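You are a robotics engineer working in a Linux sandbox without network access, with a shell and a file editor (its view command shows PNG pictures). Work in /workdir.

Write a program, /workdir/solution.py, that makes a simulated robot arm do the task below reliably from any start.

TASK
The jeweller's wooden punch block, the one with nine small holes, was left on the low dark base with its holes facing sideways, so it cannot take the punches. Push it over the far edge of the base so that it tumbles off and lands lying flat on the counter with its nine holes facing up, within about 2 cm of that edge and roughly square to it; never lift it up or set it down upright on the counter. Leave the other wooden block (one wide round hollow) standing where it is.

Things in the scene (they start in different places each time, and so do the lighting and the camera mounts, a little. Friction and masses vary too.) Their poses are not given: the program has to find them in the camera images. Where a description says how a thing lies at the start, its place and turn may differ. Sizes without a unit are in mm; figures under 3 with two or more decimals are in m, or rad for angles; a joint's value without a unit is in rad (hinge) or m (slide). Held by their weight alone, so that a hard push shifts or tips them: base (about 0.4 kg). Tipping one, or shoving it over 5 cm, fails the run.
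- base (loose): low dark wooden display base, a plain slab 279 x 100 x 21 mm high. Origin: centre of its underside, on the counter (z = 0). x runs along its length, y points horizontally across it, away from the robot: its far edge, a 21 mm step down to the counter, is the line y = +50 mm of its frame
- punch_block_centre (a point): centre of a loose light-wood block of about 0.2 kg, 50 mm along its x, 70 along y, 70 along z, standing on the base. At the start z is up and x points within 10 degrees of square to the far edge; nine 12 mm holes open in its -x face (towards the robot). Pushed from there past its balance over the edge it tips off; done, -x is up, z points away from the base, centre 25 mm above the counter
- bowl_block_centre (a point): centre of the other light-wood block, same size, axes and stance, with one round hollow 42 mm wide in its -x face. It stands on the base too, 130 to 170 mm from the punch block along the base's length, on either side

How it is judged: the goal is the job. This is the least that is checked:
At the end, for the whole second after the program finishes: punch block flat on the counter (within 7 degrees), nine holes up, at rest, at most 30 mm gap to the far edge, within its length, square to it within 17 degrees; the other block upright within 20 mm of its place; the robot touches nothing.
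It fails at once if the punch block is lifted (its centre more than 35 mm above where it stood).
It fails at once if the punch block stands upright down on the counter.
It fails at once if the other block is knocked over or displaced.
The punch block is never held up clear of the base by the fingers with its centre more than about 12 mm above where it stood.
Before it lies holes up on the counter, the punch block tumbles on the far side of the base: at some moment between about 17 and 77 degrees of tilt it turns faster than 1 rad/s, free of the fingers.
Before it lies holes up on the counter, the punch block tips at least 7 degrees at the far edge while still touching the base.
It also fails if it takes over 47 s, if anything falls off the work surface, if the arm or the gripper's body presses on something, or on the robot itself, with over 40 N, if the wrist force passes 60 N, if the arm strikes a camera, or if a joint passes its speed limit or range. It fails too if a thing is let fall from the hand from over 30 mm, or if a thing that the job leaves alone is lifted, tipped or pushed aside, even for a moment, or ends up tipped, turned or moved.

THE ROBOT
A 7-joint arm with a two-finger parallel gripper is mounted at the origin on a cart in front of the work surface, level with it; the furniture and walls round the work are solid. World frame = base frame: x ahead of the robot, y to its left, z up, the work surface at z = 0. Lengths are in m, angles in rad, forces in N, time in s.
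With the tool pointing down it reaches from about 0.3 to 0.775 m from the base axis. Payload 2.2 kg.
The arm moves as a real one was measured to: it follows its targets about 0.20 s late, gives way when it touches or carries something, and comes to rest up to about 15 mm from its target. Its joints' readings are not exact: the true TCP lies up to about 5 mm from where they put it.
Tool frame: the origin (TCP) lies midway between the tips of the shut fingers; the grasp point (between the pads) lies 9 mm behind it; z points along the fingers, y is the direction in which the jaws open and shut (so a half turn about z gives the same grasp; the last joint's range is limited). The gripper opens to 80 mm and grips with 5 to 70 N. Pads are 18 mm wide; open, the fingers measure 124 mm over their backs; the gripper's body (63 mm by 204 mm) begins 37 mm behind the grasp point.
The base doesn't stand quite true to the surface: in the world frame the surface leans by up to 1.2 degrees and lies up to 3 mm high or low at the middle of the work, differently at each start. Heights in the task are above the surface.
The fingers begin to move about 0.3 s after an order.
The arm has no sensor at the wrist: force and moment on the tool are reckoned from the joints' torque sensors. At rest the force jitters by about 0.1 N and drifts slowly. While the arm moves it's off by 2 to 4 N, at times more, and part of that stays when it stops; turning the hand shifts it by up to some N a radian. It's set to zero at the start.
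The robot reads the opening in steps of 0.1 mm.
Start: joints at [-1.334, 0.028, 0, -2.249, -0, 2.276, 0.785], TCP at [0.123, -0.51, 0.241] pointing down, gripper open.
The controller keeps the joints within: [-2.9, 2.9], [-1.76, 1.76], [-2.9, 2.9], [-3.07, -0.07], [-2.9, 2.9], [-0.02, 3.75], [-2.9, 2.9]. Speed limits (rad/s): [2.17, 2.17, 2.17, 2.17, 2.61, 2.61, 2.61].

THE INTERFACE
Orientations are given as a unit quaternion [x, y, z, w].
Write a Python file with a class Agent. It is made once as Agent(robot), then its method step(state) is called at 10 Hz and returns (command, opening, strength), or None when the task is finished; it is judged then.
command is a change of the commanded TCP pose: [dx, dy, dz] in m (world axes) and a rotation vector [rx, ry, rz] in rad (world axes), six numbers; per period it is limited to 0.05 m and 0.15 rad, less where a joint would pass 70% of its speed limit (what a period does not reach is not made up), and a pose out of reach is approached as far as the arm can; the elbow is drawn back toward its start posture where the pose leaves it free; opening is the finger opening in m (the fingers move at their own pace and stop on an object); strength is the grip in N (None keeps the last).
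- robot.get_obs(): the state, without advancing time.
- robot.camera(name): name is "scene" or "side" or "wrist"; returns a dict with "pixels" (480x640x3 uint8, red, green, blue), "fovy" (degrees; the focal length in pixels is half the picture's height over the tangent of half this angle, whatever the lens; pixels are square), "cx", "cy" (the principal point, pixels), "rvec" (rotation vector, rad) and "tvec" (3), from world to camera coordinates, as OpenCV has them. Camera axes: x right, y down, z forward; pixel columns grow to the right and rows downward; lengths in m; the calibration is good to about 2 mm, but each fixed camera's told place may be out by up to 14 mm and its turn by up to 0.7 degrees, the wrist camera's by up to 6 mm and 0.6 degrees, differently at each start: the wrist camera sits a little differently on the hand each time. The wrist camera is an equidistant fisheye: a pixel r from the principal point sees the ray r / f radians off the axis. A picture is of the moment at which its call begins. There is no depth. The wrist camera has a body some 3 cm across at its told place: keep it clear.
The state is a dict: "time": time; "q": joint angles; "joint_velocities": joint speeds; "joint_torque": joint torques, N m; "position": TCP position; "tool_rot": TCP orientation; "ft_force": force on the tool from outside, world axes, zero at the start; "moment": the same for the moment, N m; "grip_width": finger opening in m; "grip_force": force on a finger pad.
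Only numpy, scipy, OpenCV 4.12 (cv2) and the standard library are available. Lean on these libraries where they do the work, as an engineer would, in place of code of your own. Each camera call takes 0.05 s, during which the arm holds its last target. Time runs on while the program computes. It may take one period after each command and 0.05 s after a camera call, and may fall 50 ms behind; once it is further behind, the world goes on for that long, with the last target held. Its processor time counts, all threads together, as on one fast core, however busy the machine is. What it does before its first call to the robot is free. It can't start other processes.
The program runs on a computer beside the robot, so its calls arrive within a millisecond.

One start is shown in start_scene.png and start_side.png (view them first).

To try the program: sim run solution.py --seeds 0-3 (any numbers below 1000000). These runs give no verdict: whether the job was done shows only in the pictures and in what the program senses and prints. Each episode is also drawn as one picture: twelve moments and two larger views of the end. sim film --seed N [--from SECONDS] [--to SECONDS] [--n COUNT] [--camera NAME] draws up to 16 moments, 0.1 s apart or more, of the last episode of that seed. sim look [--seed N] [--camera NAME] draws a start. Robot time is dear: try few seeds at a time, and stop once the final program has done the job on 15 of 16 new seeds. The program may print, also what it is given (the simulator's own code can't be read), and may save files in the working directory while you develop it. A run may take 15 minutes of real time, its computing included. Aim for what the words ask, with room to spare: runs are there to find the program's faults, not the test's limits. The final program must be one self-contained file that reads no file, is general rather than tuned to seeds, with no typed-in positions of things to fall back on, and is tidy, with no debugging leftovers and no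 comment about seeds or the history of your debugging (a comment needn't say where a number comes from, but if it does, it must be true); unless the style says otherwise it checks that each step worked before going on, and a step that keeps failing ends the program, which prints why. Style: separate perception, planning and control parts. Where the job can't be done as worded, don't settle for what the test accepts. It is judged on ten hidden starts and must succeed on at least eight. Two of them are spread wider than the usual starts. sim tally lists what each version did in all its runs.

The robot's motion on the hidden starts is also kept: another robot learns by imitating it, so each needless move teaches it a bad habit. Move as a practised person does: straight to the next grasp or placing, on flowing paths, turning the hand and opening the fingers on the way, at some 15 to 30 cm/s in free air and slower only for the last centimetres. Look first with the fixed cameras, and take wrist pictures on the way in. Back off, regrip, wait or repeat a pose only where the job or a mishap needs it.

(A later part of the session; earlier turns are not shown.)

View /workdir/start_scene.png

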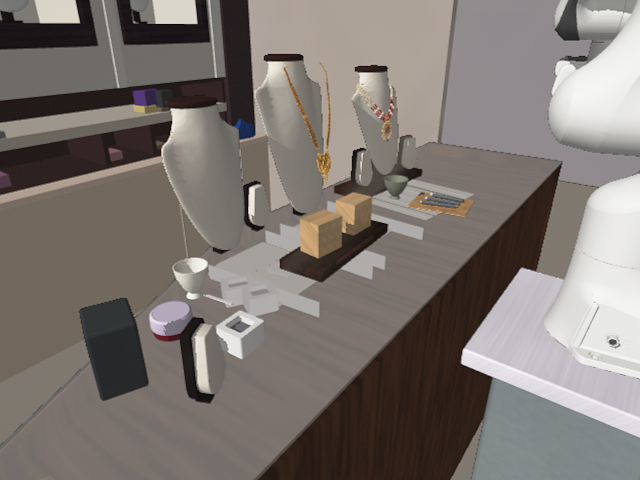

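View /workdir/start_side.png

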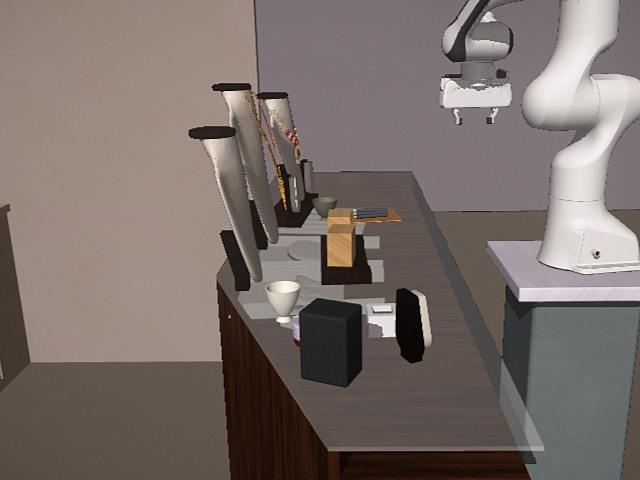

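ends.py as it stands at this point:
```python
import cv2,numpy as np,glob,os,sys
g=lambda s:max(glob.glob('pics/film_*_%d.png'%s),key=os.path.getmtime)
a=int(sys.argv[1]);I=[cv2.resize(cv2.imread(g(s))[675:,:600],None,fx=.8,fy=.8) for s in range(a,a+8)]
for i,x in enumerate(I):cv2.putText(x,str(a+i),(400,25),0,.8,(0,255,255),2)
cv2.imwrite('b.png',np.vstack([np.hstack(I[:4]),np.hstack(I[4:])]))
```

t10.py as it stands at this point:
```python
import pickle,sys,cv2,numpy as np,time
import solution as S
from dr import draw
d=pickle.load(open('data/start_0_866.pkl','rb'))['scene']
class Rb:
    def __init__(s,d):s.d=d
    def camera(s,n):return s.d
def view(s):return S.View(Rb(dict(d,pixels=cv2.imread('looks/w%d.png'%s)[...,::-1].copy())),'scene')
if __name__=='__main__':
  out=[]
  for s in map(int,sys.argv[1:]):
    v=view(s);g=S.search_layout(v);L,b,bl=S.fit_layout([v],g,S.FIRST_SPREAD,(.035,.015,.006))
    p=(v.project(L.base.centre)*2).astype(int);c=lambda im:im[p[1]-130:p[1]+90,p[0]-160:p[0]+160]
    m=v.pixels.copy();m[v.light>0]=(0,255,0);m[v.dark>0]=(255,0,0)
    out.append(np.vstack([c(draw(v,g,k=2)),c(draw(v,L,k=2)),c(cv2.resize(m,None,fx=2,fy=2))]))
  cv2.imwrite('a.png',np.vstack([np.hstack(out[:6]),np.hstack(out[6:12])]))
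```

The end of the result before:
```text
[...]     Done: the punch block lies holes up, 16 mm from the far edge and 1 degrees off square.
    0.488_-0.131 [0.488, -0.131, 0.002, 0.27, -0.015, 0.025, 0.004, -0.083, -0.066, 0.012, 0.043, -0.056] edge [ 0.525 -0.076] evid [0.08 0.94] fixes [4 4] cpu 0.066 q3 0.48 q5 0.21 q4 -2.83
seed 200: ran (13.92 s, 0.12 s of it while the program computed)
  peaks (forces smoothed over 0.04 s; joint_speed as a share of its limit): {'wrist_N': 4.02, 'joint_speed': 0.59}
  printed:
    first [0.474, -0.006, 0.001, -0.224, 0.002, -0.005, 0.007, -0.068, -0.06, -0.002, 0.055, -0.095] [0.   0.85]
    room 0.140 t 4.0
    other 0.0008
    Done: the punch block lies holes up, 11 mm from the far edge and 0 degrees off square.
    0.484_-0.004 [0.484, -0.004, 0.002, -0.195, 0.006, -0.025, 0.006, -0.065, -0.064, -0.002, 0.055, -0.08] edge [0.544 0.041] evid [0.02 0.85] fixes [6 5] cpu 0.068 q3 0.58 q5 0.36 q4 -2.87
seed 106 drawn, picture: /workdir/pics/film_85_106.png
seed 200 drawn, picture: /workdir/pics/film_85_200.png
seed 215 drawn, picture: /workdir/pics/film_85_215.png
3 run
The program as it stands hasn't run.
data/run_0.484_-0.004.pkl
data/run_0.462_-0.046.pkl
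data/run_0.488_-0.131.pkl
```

```bash
cd /workdir && sim run solution.py --seeds 300-307 | grep -v drawn && python ends.py 300
```

View /workdir/b.png

```text
seed 300: ran (13.78 s, 0.13 s of it while the program computed)
  peaks (forces smoothed over 0.04 s; joint_speed as a share of its limit): {'wrist_N': 5.96, 'joint_speed': 0.4}
  printed:
    Done: the punch block lies holes up, 14 mm from the far edge and 1 degrees off square.
seed 301: ran (8.37 s, 0.12 s of it while the program computed)
  peaks (forces smoothed over 0.04 s; joint_speed as a share of its limit): {'wrist_N': 1.4, 'joint_speed': 0.39}
  printed:
    Stopped: the punch block lies holes up, 15 mm from the far edge and 14 degrees off square, and could not be brought closer.
seed 302: ran (9.08 s, 0.13 s of it while the program computed)
  peaks (forces smoothed over 0.04 s; joint_speed as a share of its limit): {'wrist_N': 1.64, 'joint_speed': 0.64}
  printed:
    Done: the punch block lies holes up, 11 mm from the far edge and 9 degrees off square.
seed 303: ran (7.15 s, 0.15 s of it while the program computed)
  peaks (forces smoothed over 0.04 s; joint_speed as a share of its limit): {'wrist_N': 1.47, 'joint_speed': 0.39}
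  printed:
    Done: the punch block lies holes up, 19 mm from the far edge and 5 degrees off square.
seed 304: ran (8.77 s, 0.12 s of it while the program computed)
  peaks (forces smoothed over 0.04 s; joint_speed as a share of its limit): {'wrist_N': 1.42, 'joint_speed': 0.64}
  printed:
    Done: the punch block lies holes up, 17 mm from the far edge and 9 degrees off square.
seed 305: ran (7.93 s, 0.13 s of it while the program computed)
  peaks (forces smoothed over 0.04 s; joint_speed as a share of its limit): {'wrist_N': 1.48, 'joint_speed': 0.39}
  printed:
    Done: the punch block lies holes up, 15 mm from the far edge and 13 degrees off square.
seed 306: ran (7.63 s, 0.13 s of it while the program computed)
  peaks (forces smoothed over 0.04 s; joint_speed as a share of its limit): {'wrist_N': 1.48, 'joint_speed': 0.37}
  printed:
    Done: the punch block lies holes up, 17 mm from the far edge and 8 degrees off square.
seed 307: ran (13.77 s, 0.12 s of it while the program computed)
  peaks (forces smoothed over 0.04 s; joint_speed as a share of its limit): {'wrist_N': 3.77, 'joint_speed': 0.41}
  printed:
    Done: the punch block lies holes up, 12 mm from the far edge and 1 degrees off square.
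8 run
```

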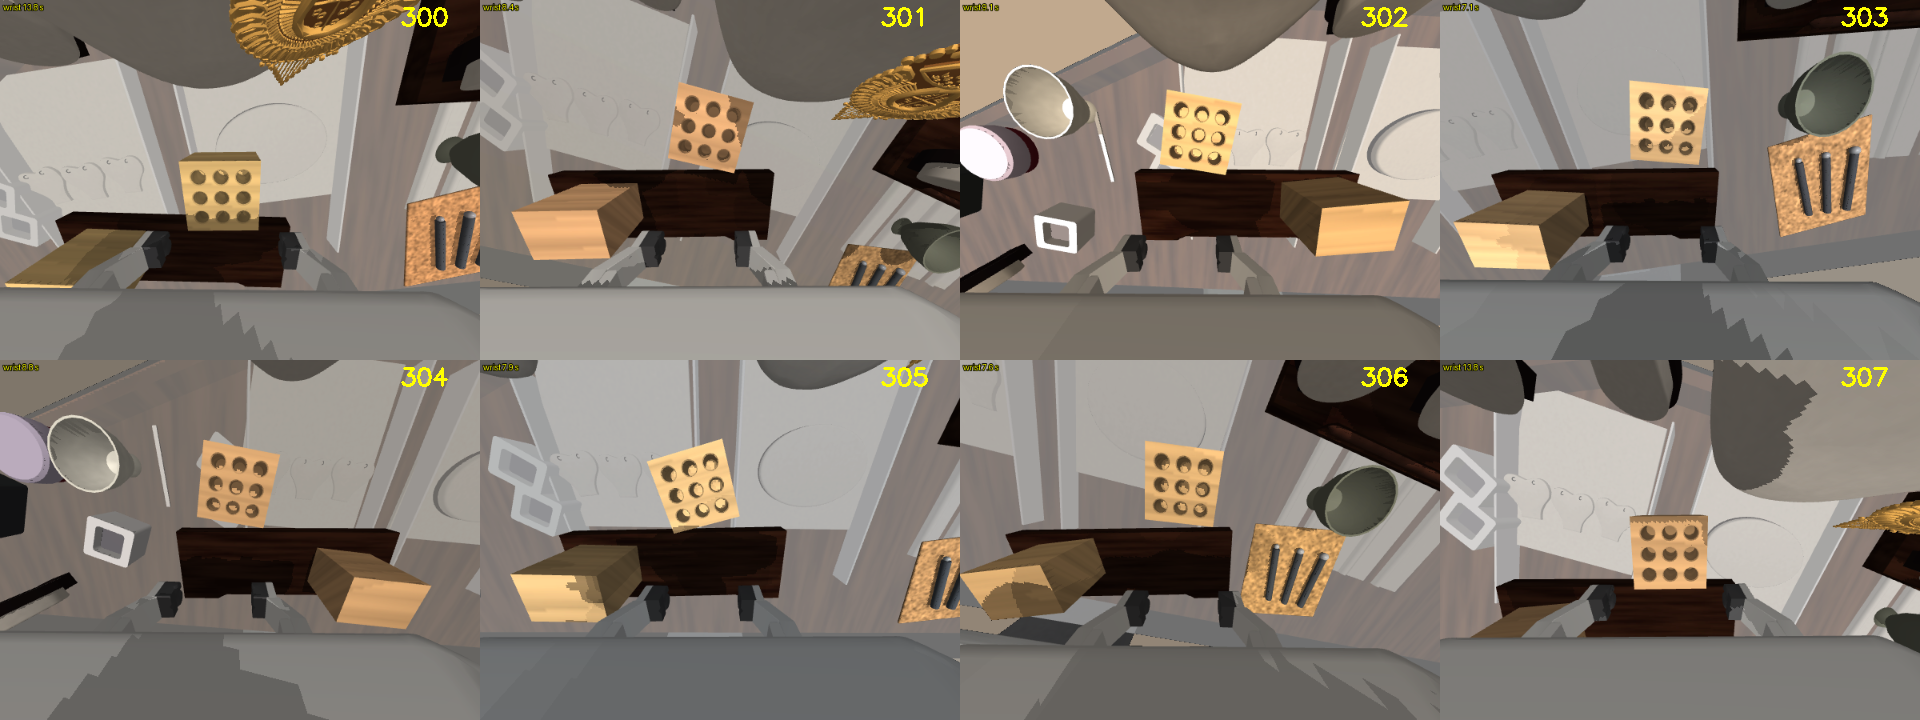

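```bash
cd /workdir && cat > t25.py <<'E'
import pickle,glob,os,numpy as np,solution as S
from t10 import Rb
from scipy.spatial.transform import Rotation as R
for f in sorted(glob.glob('data/run_*')+glob.glob('old/run_*'),key=os.path.getmtime):
    log,shots=pickle.load(open(f,'rb'));sc=S.Scene(*[S.View(Rb(s[2]),s[0]) for s in shots[:2]])
    W=[s for s in shots if s[0]=='wrist']
    if len(W)<3:continue
    sc.layout=S.Layout(W[-1][3]);k=int(np.argmin([np.linalg.norm(b.centre-W[-1][4]['position']) for b in sc.layout.blocks]));sc.hole_scores=np.eye(2)[k]
    B=sc.layout.base;L=None
    for w in W:
        p=B.to_local(w[4]['position'])
        if p[0]>0 and p[2]<.06:
            L=sc.find_landed(S.View(Rb(w[2]),'wrist'))
            if L:break
    if not L:continue
    o=[]
    for x in(-.025,0,.02):
        l=min([l for l in log if l[0]['time']<w[1] and B.to_local(l[0]['position'])[2]<.05],key=lambda l:abs(B.to_local(l[0]['position'])[0]-x))
        y=B.axes.T@R.from_quat(l[0]['tool_rot']).apply([0,-1,0]);p=B.to_local(l[0]['position'])
        o.append('yaw %5.1f dy %5.1f'%(np.degrees(np.arctan2(-y[0],y[1])),1e3*(p[1]-sc.layout.places[k,1])))
    print(f[-17:-4],'x0 %3.0f yaw0 %5.1f'%(sc.layout.places[k,0]*1e3,np.degrees(sc.layout.places[k,2])),'| land %5.1f dy %4.0f gap %2.0f |'%(np.degrees(L.places[k,2]),1e3*(L.places[k,1]-sc.layout.places[k,1]),S.landing(L)[0]*1e3),*o,'w%.0f z%.0f'%(l[0]['grip_width']*1e3,p[2]*1e3-10.5))
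E
python t25.py
```

```text
n_0.454_0.025 x0  17 yaw0   3.3 | land  -7.8 dy    2 gap 25 | yaw  -1.4 dy  -6.1 yaw  -0.8 dy  -0.1 yaw  -0.4 dy   0.1 w30 z28
n_0.466_0.043 x0  -1 yaw0  -2.2 | land  -6.2 dy    5 gap 23 | yaw  -0.1 dy  -0.8 yaw  -0.1 dy   0.7 yaw  -0.0 dy  -0.6 w30 z29
Traceback (most recent call last):
  File "/workdir/t25.py", line 18, in <module>
    l=min([l for l in log if l[0]['time']<w[1] and B.to_local(l[0]['position'])[2]<.05],key=lambda l:abs(B.to_local(l[0]['position'])[0]-x))
ValueError: min() iterable argument is empty
```

```bash
cd /workdir && sed -i 's/\[2\]<.05\]/[2]<.065]/' t25.py && python t25.py
```

```text
n_0.454_0.025 x0  17 yaw0   3.3 | land  -7.8 dy    2 gap 25 | yaw  -1.4 dy  -6.1 yaw  -0.8 dy  -0.1 yaw  -0.4 dy   0.1 w30 z28
n_0.466_0.043 x0  -1 yaw0  -2.2 | land  -6.2 dy    5 gap 23 | yaw  -0.1 dy  -0.8 yaw  -0.1 dy   0.7 yaw  -0.0 dy  -0.6 w30 z29
n_0.454_0.029 x0  15 yaw0   3.6 | land  -8.0 dy   -3 gap 18 | yaw  -0.2 dy  -1.5 yaw  -0.4 dy   2.8 yaw  -0.4 dy   0.7 w30 z42
n_0.458_0.045 x0  -2 yaw0  -1.5 | land   0.1 dy    1 gap 15 | yaw   0.1 dy  -0.8 yaw   0.0 dy   0.2 yaw   0.0 dy   0.3 w30 z43
n_0.433_0.185 x0   6 yaw0  -6.8 | land  -6.7 dy   -2 gap 24 | yaw  -0.8 dy  -0.4 yaw  -0.3 dy   0.2 yaw  -0.2 dy  -0.0 w30 z44
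_0.476_-0.000 x0   4 yaw0  -1.6 | land   8.3 dy    3 gap 19 | yaw   0.1 dy   1.6 yaw  -0.6 dy   1.3 yaw  -0.4 dy   0.5 w52 z47
_0.490_-0.156 x0  -1 yaw0   1.3 | land   1.0 dy   -2 gap 15 | yaw   0.7 dy  -0.3 yaw   0.7 dy  -1.6 yaw   0.4 dy  -0.8 w52 z46
_0.551_-0.001 x0  -3 yaw0 -15.6 | land   1.3 dy    2 gap 13 | yaw  -0.0 dy   5.3 yaw   1.0 dy -105.8 yaw   0.2 dy   6.9 w52 z49
_0.462_-0.047 x0   2 yaw0 -12.7 | land   5.4 dy    2 gap 37 | yaw   0.3 dy   6.0 yaw   0.6 dy   5.3 yaw   0.7 dy   4.6 w52 z47
_0.473_-0.014 x0  10 yaw0   3.4 | land  -6.6 dy   11 gap 15 | yaw  -0.3 dy  -1.6 yaw  -0.5 dy  -2.0 yaw  -0.3 dy  -1.9 w52 z46
n_0.544_0.002 x0  -8 yaw0  -1.8 | land   0.9 dy    4 gap  6 | yaw   0.3 dy   0.7 yaw  -0.8 dy   1.8 yaw  -0.5 dy   0.7 w52 z46
_0.506_-0.168 x0  10 yaw0  -4.0 | land  -8.3 dy   -4 gap 23 | yaw   0.4 dy   3.4 yaw   0.3 dy   1.4 yaw   0.3 dy   1.6 w52 z46
_0.449_-0.048 x0 -11 yaw0   5.8 | land -10.3 dy   -5 gap 21 | yaw   0.3 dy  -2.7 yaw   0.1 dy  -2.5 yaw   0.1 dy  -2.4 w52 z47
_0.504_-0.090 x0  -0 yaw0   6.2 | land  -6.8 dy   -3 gap 21 | yaw   1.0 dy  -3.0 yaw   0.5 dy  -2.8 yaw   0.2 dy  -2.5 w52 z47
_0.474_-0.051 x0   5 yaw0   9.0 | land  -5.6 dy   -6 gap 21 | yaw   0.0 dy  -3.2 yaw  -0.1 dy  -4.4 yaw  -0.0 dy  -3.5 w52 z46
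_0.443_-0.162 x0   2 yaw0   7.1 | land  -3.7 dy   -2 gap 15 | yaw   0.7 dy  -3.4 yaw   0.2 dy  -3.5 yaw   0.1 dy  -3.1 w52 z47
_0.462_-0.046 x0   2 yaw0 -12.7 | land  -2.2 dy    7 gap 25 | yaw   0.2 dy   5.6 yaw   0.5 dy   5.5 yaw   0.6 dy   4.8 w52 z47
n_0.540_0.111 x0  -8 yaw0  12.5 | land  12.2 dy   -9 gap  7 | yaw   0.7 dy  -6.4 yaw   0.3 dy  -5.8 yaw   0.2 dy  -4.7 w52 z46
n_0.528_0.025 x0  -3 yaw0   8.6 | land  -5.6 dy  -11 gap -3 | yaw   0.5 dy  -3.9 yaw   0.2 dy  -4.0 yaw   0.1 dy  -3.2 w52 z46
n_0.459_0.047 x0  -4 yaw0  -1.7 | land  -2.5 dy   -1 gap 23 | yaw   0.2 dy   0.7 yaw   0.3 dy   0.6 yaw   0.4 dy   0.2 w52 z47
n_0.557_0.016 x0   4 yaw0  13.9 | land  -5.8 dy   -4 gap  3 | yaw   0.6 dy  -6.1 yaw   1.7 dy -79.5 yaw  -0.1 dy  -7.1 w52 z45
n_0.534_0.014 x0  15 yaw0   4.2 | land   3.2 dy    2 gap  9 | yaw  -0.3 dy  -3.0 yaw  -0.2 dy  -0.1 yaw  -0.1 dy  -1.1 w52 z49
n_0.558_0.007 x0  13 yaw0 -16.9 | land   8.7 dy    1 gap 15 | yaw  -0.4 dy   5.1 yaw  -0.3 dy   7.4 yaw   1.0 dy -92.4 w0 z44
_0.541_-0.116 x0   2 yaw0 -10.4 | land   0.3 dy    4 gap 11 | yaw  -0.3 dy   5.7 yaw  -0.1 dy -76.9 yaw  -0.7 dy   3.7 w52 z46
n_0.555_0.007 x0  10 yaw0  -0.5 | land  -6.9 dy    8 gap  1 | yaw  -0.1 dy   2.8 yaw  -0.1 dy   1.9 yaw  -0.1 dy   1.8 w52 z45
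_0.542_-0.118 x0 -10 yaw0  -0.1 | land  -6.5 dy   -0 gap  6 | yaw   2.0 dy -36.7 yaw  -1.4 dy   1.2 yaw  -1.5 dy   0.4 w52 z45
n_0.496_0.113 x0  -9 yaw0  19.2 | land   0.2 dy   -3 gap  9 | yaw  -0.5 dy  -6.7 yaw  -0.3 dy  -9.2 yaw  -0.1 dy  -8.4 w52 z47
n_0.540_0.056 x0  -4 yaw0   0.4 | land  -4.5 dy   -2 gap 24 | yaw  -9.3 dy  35.8 yaw  -3.9 dy  17.2 yaw  -0.2 dy  -0.6 w52 z45
_0.488_-0.131 x0  12 yaw0  -3.2 | land  -1.4 dy    1 gap 18 | yaw   0.4 dy   2.8 yaw   0.2 dy   1.3 yaw   0.2 dy   1.7 w52 z46
_0.462_-0.046 x0   2 yaw0 -12.9 | land  13.1 dy   14 gap 16 | yaw   0.2 dy   5.7 yaw   0.4 dy   5.6 yaw   0.6 dy   4.9 w52 z47
_0.484_-0.004 x0  -2 yaw0  -4.6 | land  -8.8 dy   -2 gap 25 | yaw  -0.6 dy   2.7 yaw  -0.3 dy   1.8 yaw  -0.2 dy   1.8 w52 z46
```

```bash
cd /workdir && sim run solution.py --seeds 308-315 | grep -v drawn && python ends.py 308; sim tally | tail -2
```

View /workdir/b.png

```text
seed 308: ran (8.5 s, 0.15 s of it while the program computed)
  peaks (forces smoothed over 0.04 s; joint_speed as a share of its limit): {'wrist_N': 1.44, 'joint_speed': 0.65}
  printed:
    Done: the punch block lies holes up, 19 mm from the far edge and 0 degrees off square.
seed 309: ran (7.98 s, 0.13 s of it while the program computed)
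  peaks (forces smoothed over 0.04 s; joint_speed as a share of its limit): {'wrist_N': 1.71, 'joint_speed': 0.38}
  printed:
    Done: the punch block lies holes up, 6 mm from the far edge and 3 degrees off square.
seed 310: ran (8.63 s, 0.13 s of it while the program computed)
  peaks (forces smoothed over 0.04 s; joint_speed as a share of its limit): {'wrist_N': 1.57, 'joint_speed': 0.68}
  printed:
    Done: the punch block lies holes up, 12 mm from the far edge and 1 degrees off square.
seed 311: ran (13.39 s, 0.14 s of it while the program computed)
  peaks (forces smoothed over 0.04 s; joint_speed as a share of its limit): {'wrist_N': 4.57, 'joint_speed': 0.39}
  printed:
    Done: the punch block lies holes up, 12 mm from the far edge and 0 degrees off square.
seed 312: ran (13.83 s, 0.13 s of it while the program computed)
  peaks (forces smoothed over 0.04 s; joint_speed as a share of its limit): {'wrist_N': 4.4, 'joint_speed': 0.64}
  printed:
    Done: the punch block lies holes up, 11 mm from the far edge and 0 degrees off square.
seed 313: ran (7.74 s, 0.14 s of it while the program computed)
  peaks (forces smoothed over 0.04 s; joint_speed as a share of its limit): {'wrist_N': 2.84, 'joint_speed': 0.54}
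  printed:
    Done: the punch block lies holes up, 18 mm from the far edge and 7 degrees off square.
seed 314: ran (8.14 s, 0.14 s of it while the program computed)
  peaks (forces smoothed over 0.04 s; joint_speed as a share of its limit): {'wrist_N': 1.43, 'joint_speed': 0.39}
  printed:
    Done: the punch block lies holes up, 22 mm from the far edge and 8 degrees off square.
seed 315: ran (9.02 s, 0.12 s of it while the program computed)
  peaks (forces smoothed over 0.04 s; joint_speed as a share of its limit): {'wrist_N': 2.96, 'joint_speed': 0.51}
  printed:
    Done: the punch block lies holes up, 13 mm from the far edge and 2 degrees off square.
8 run
version 17, dev.py: 3 runs, on seeds 106,200,215; peak wrist force 6 N, highest fall 2 mm, largest shift of a thing to be left alone 0 mm
version 18, solution.py as it stands: 16 runs, on seeds 300-315; peak wrist force 6 N, highest fall 3 mm, largest shift of a thing to be left alone 82 mm
```

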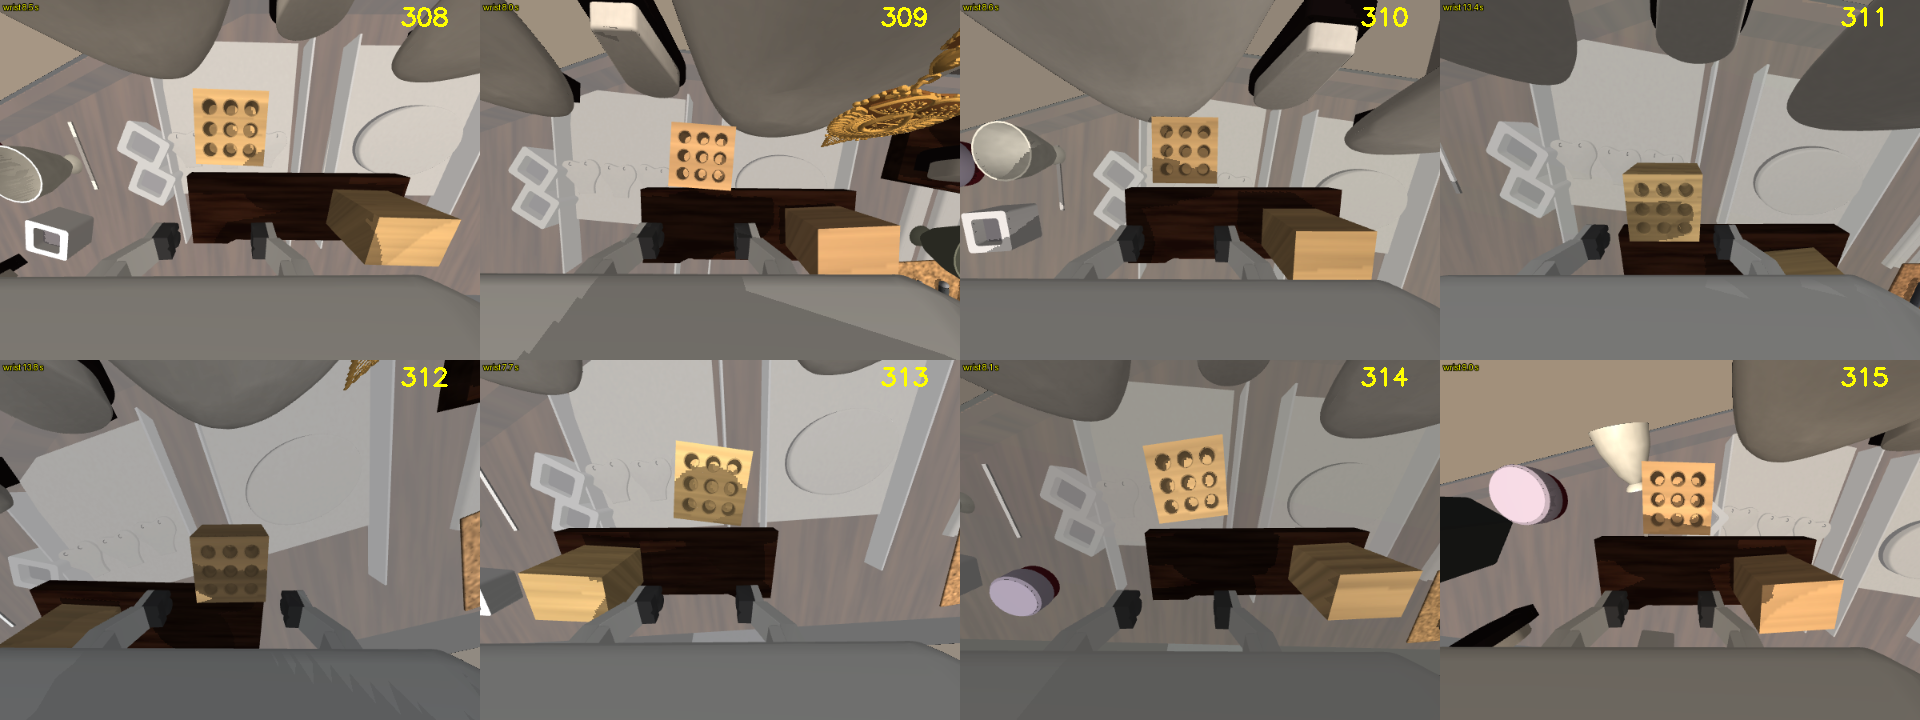

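```bash
cd /workdir && sim film --seed 315 --from 3.8 --to 7.6 --n 16 --camera wrist; sim film --seed 315 --from 3.8 --to 7.6 --n 16 --camera side
```

```text
picture: /workdir/pics/part_9_315.png
picture: /workdir/pics/part_10_315.png
```

View /workdir/pics/part_9_315.png

View /workdir/pics/part_10_315.png

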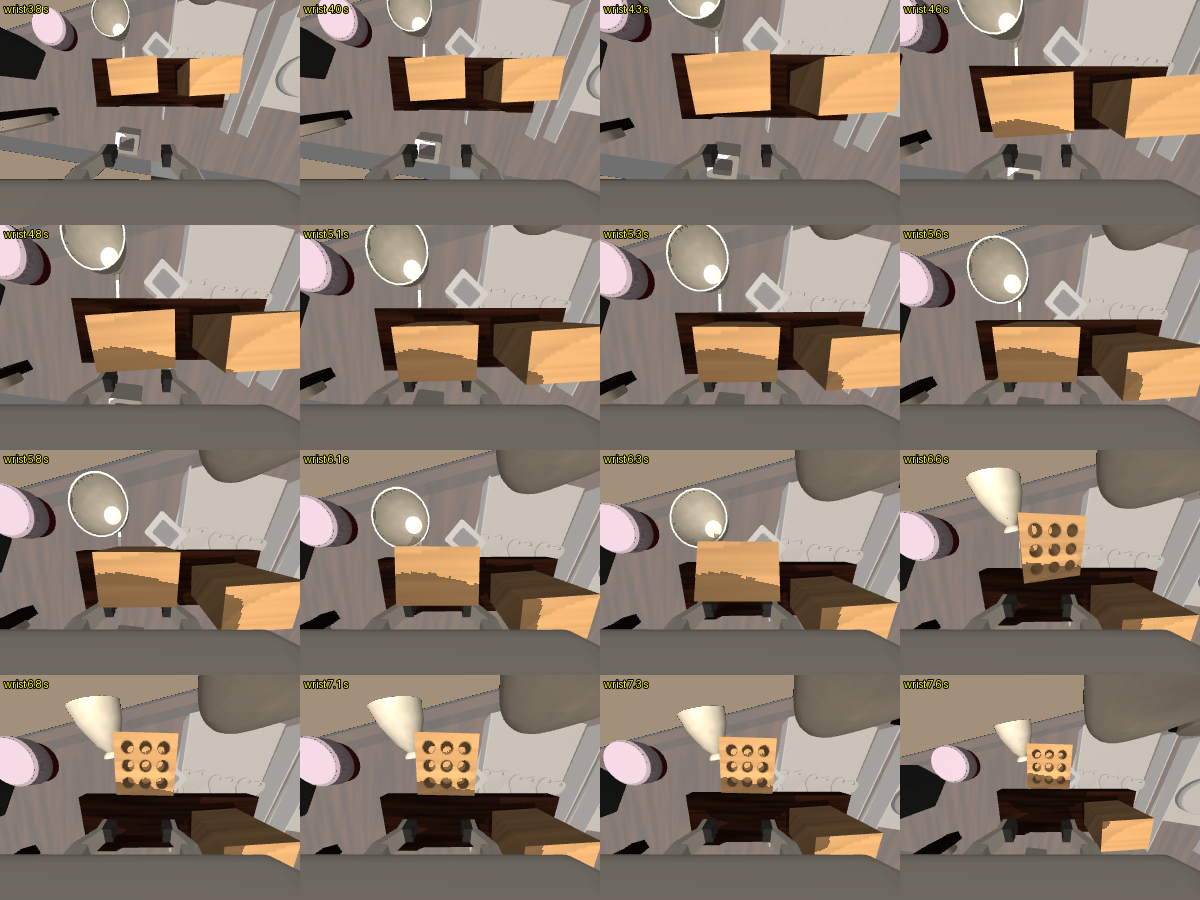

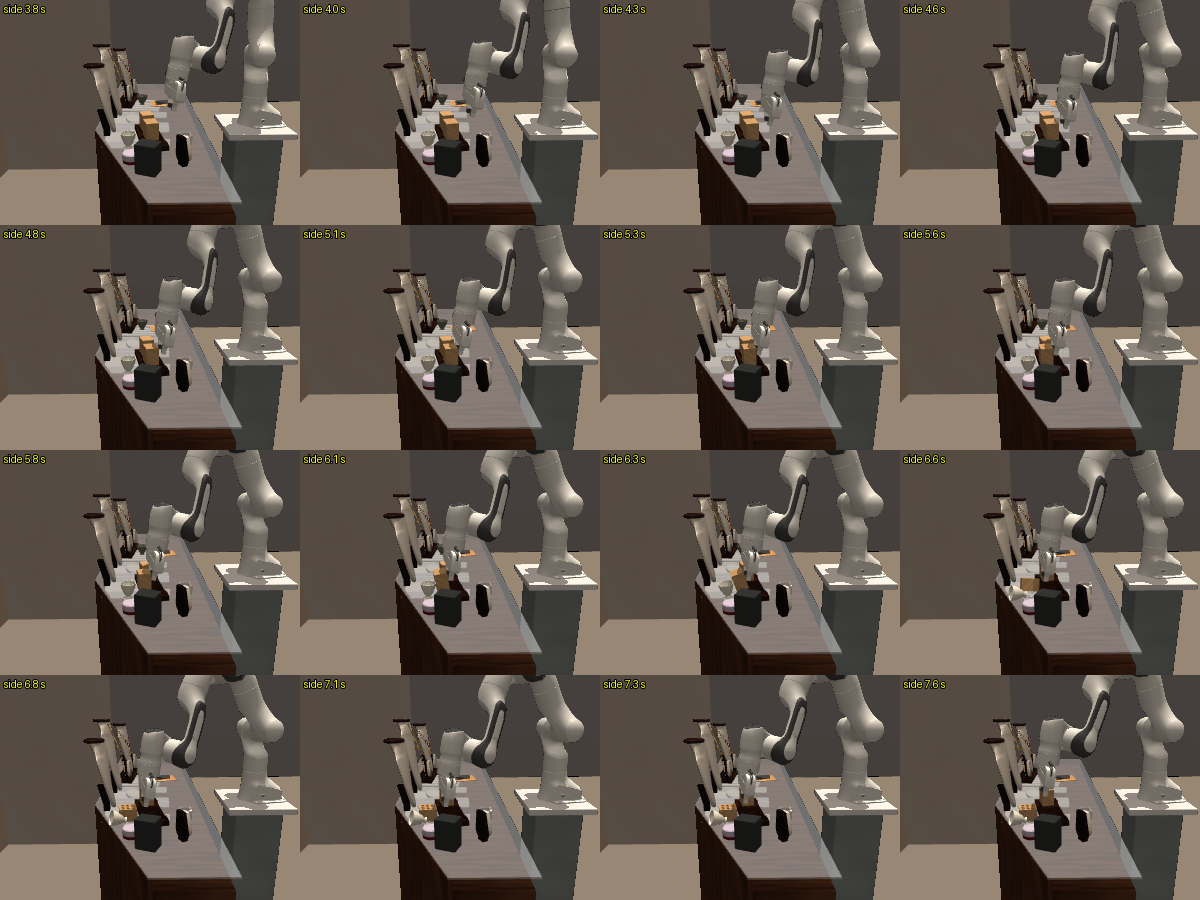

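```bash
cd /workdir && python -m pyflakes solution.py 2>&1 | head; grep -nE "print\(|open\(|seed|pickle" solution.py; wc -l solution.py; sim tally --help 2>&1 | head; sim tally
```

```text
634:            print(f"Stopped: {error}.")
749:        print(f"Done: the punch block {report}.")
797 solution.py
usage: sim tally [-h] [program]

positional arguments:
  program

options:
  -h, --help  show this help message and exit
versions 1-6: 24 runs
version 7, dev.py: 6 runs, on seeds 101,106,116-117,142,162; peak wrist force 6 N, highest fall 2 mm, largest shift of a thing to be left alone 148 mm
version 8, dev.py: 8 runs, on seeds 104,111,115-116,142,146,162-163; peak wrist force 2 N, highest fall 2 mm, largest shift of a thing to be left alone 0 mm
version 9, dev.py: 6 runs, on seeds 1,106,115-116,142,165; peak wrist force 6 N, highest fall 2 mm, largest shift of a thing to be left alone 0 mm
version 10, dev.py: 6 runs, on seeds 107,117,130,145,151,159; peak wrist force 6 N, highest fall 2 mm, largest shift of a thing to be left alone 29 mm
version 11, dev.py: 4 runs, on seeds 101,117,130,159; peak wrist force 5 N, highest fall 0 mm, largest shift of a thing to be left alone 1 mm
version 12, solution.py: 8 runs, on seeds 200-207; peak wrist force 3 N, highest fall 2 mm, largest shift of a thing to be left alone 0 mm
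version 13, dev.py: 3 runs, on seeds 200-201,203; peak wrist force 3 N, highest fall 1 mm, largest shift of a thing to be left alone 0 mm
version 14, solution.py: 8 runs, on seeds 210-217; peak wrist force 2 N, highest fall 1 mm, largest shift of a thing to be left alone 0 mm
version 15, dev.py: 1 runs, on seeds 215; peak wrist force 2 N, highest fall 1 mm, largest shift of a thing to be left alone 0 mm
version 16, solution.py: 8 runs, on seeds 220-227; peak wrist force 4 N, highest fall 2 mm, largest shift of a thing to be left alone 0 mm
version 17, dev.py: 3 runs, on seeds 106,200,215; peak wrist force 6 N, highest fall 2 mm, largest shift of a thing to be left alone 0 mm
version 18, solution.py as it stands: 16 runs, on seeds 300-315; peak wrist force 6 N, highest fall 3 mm, largest shift of a thing to be left alone 82 mm
```

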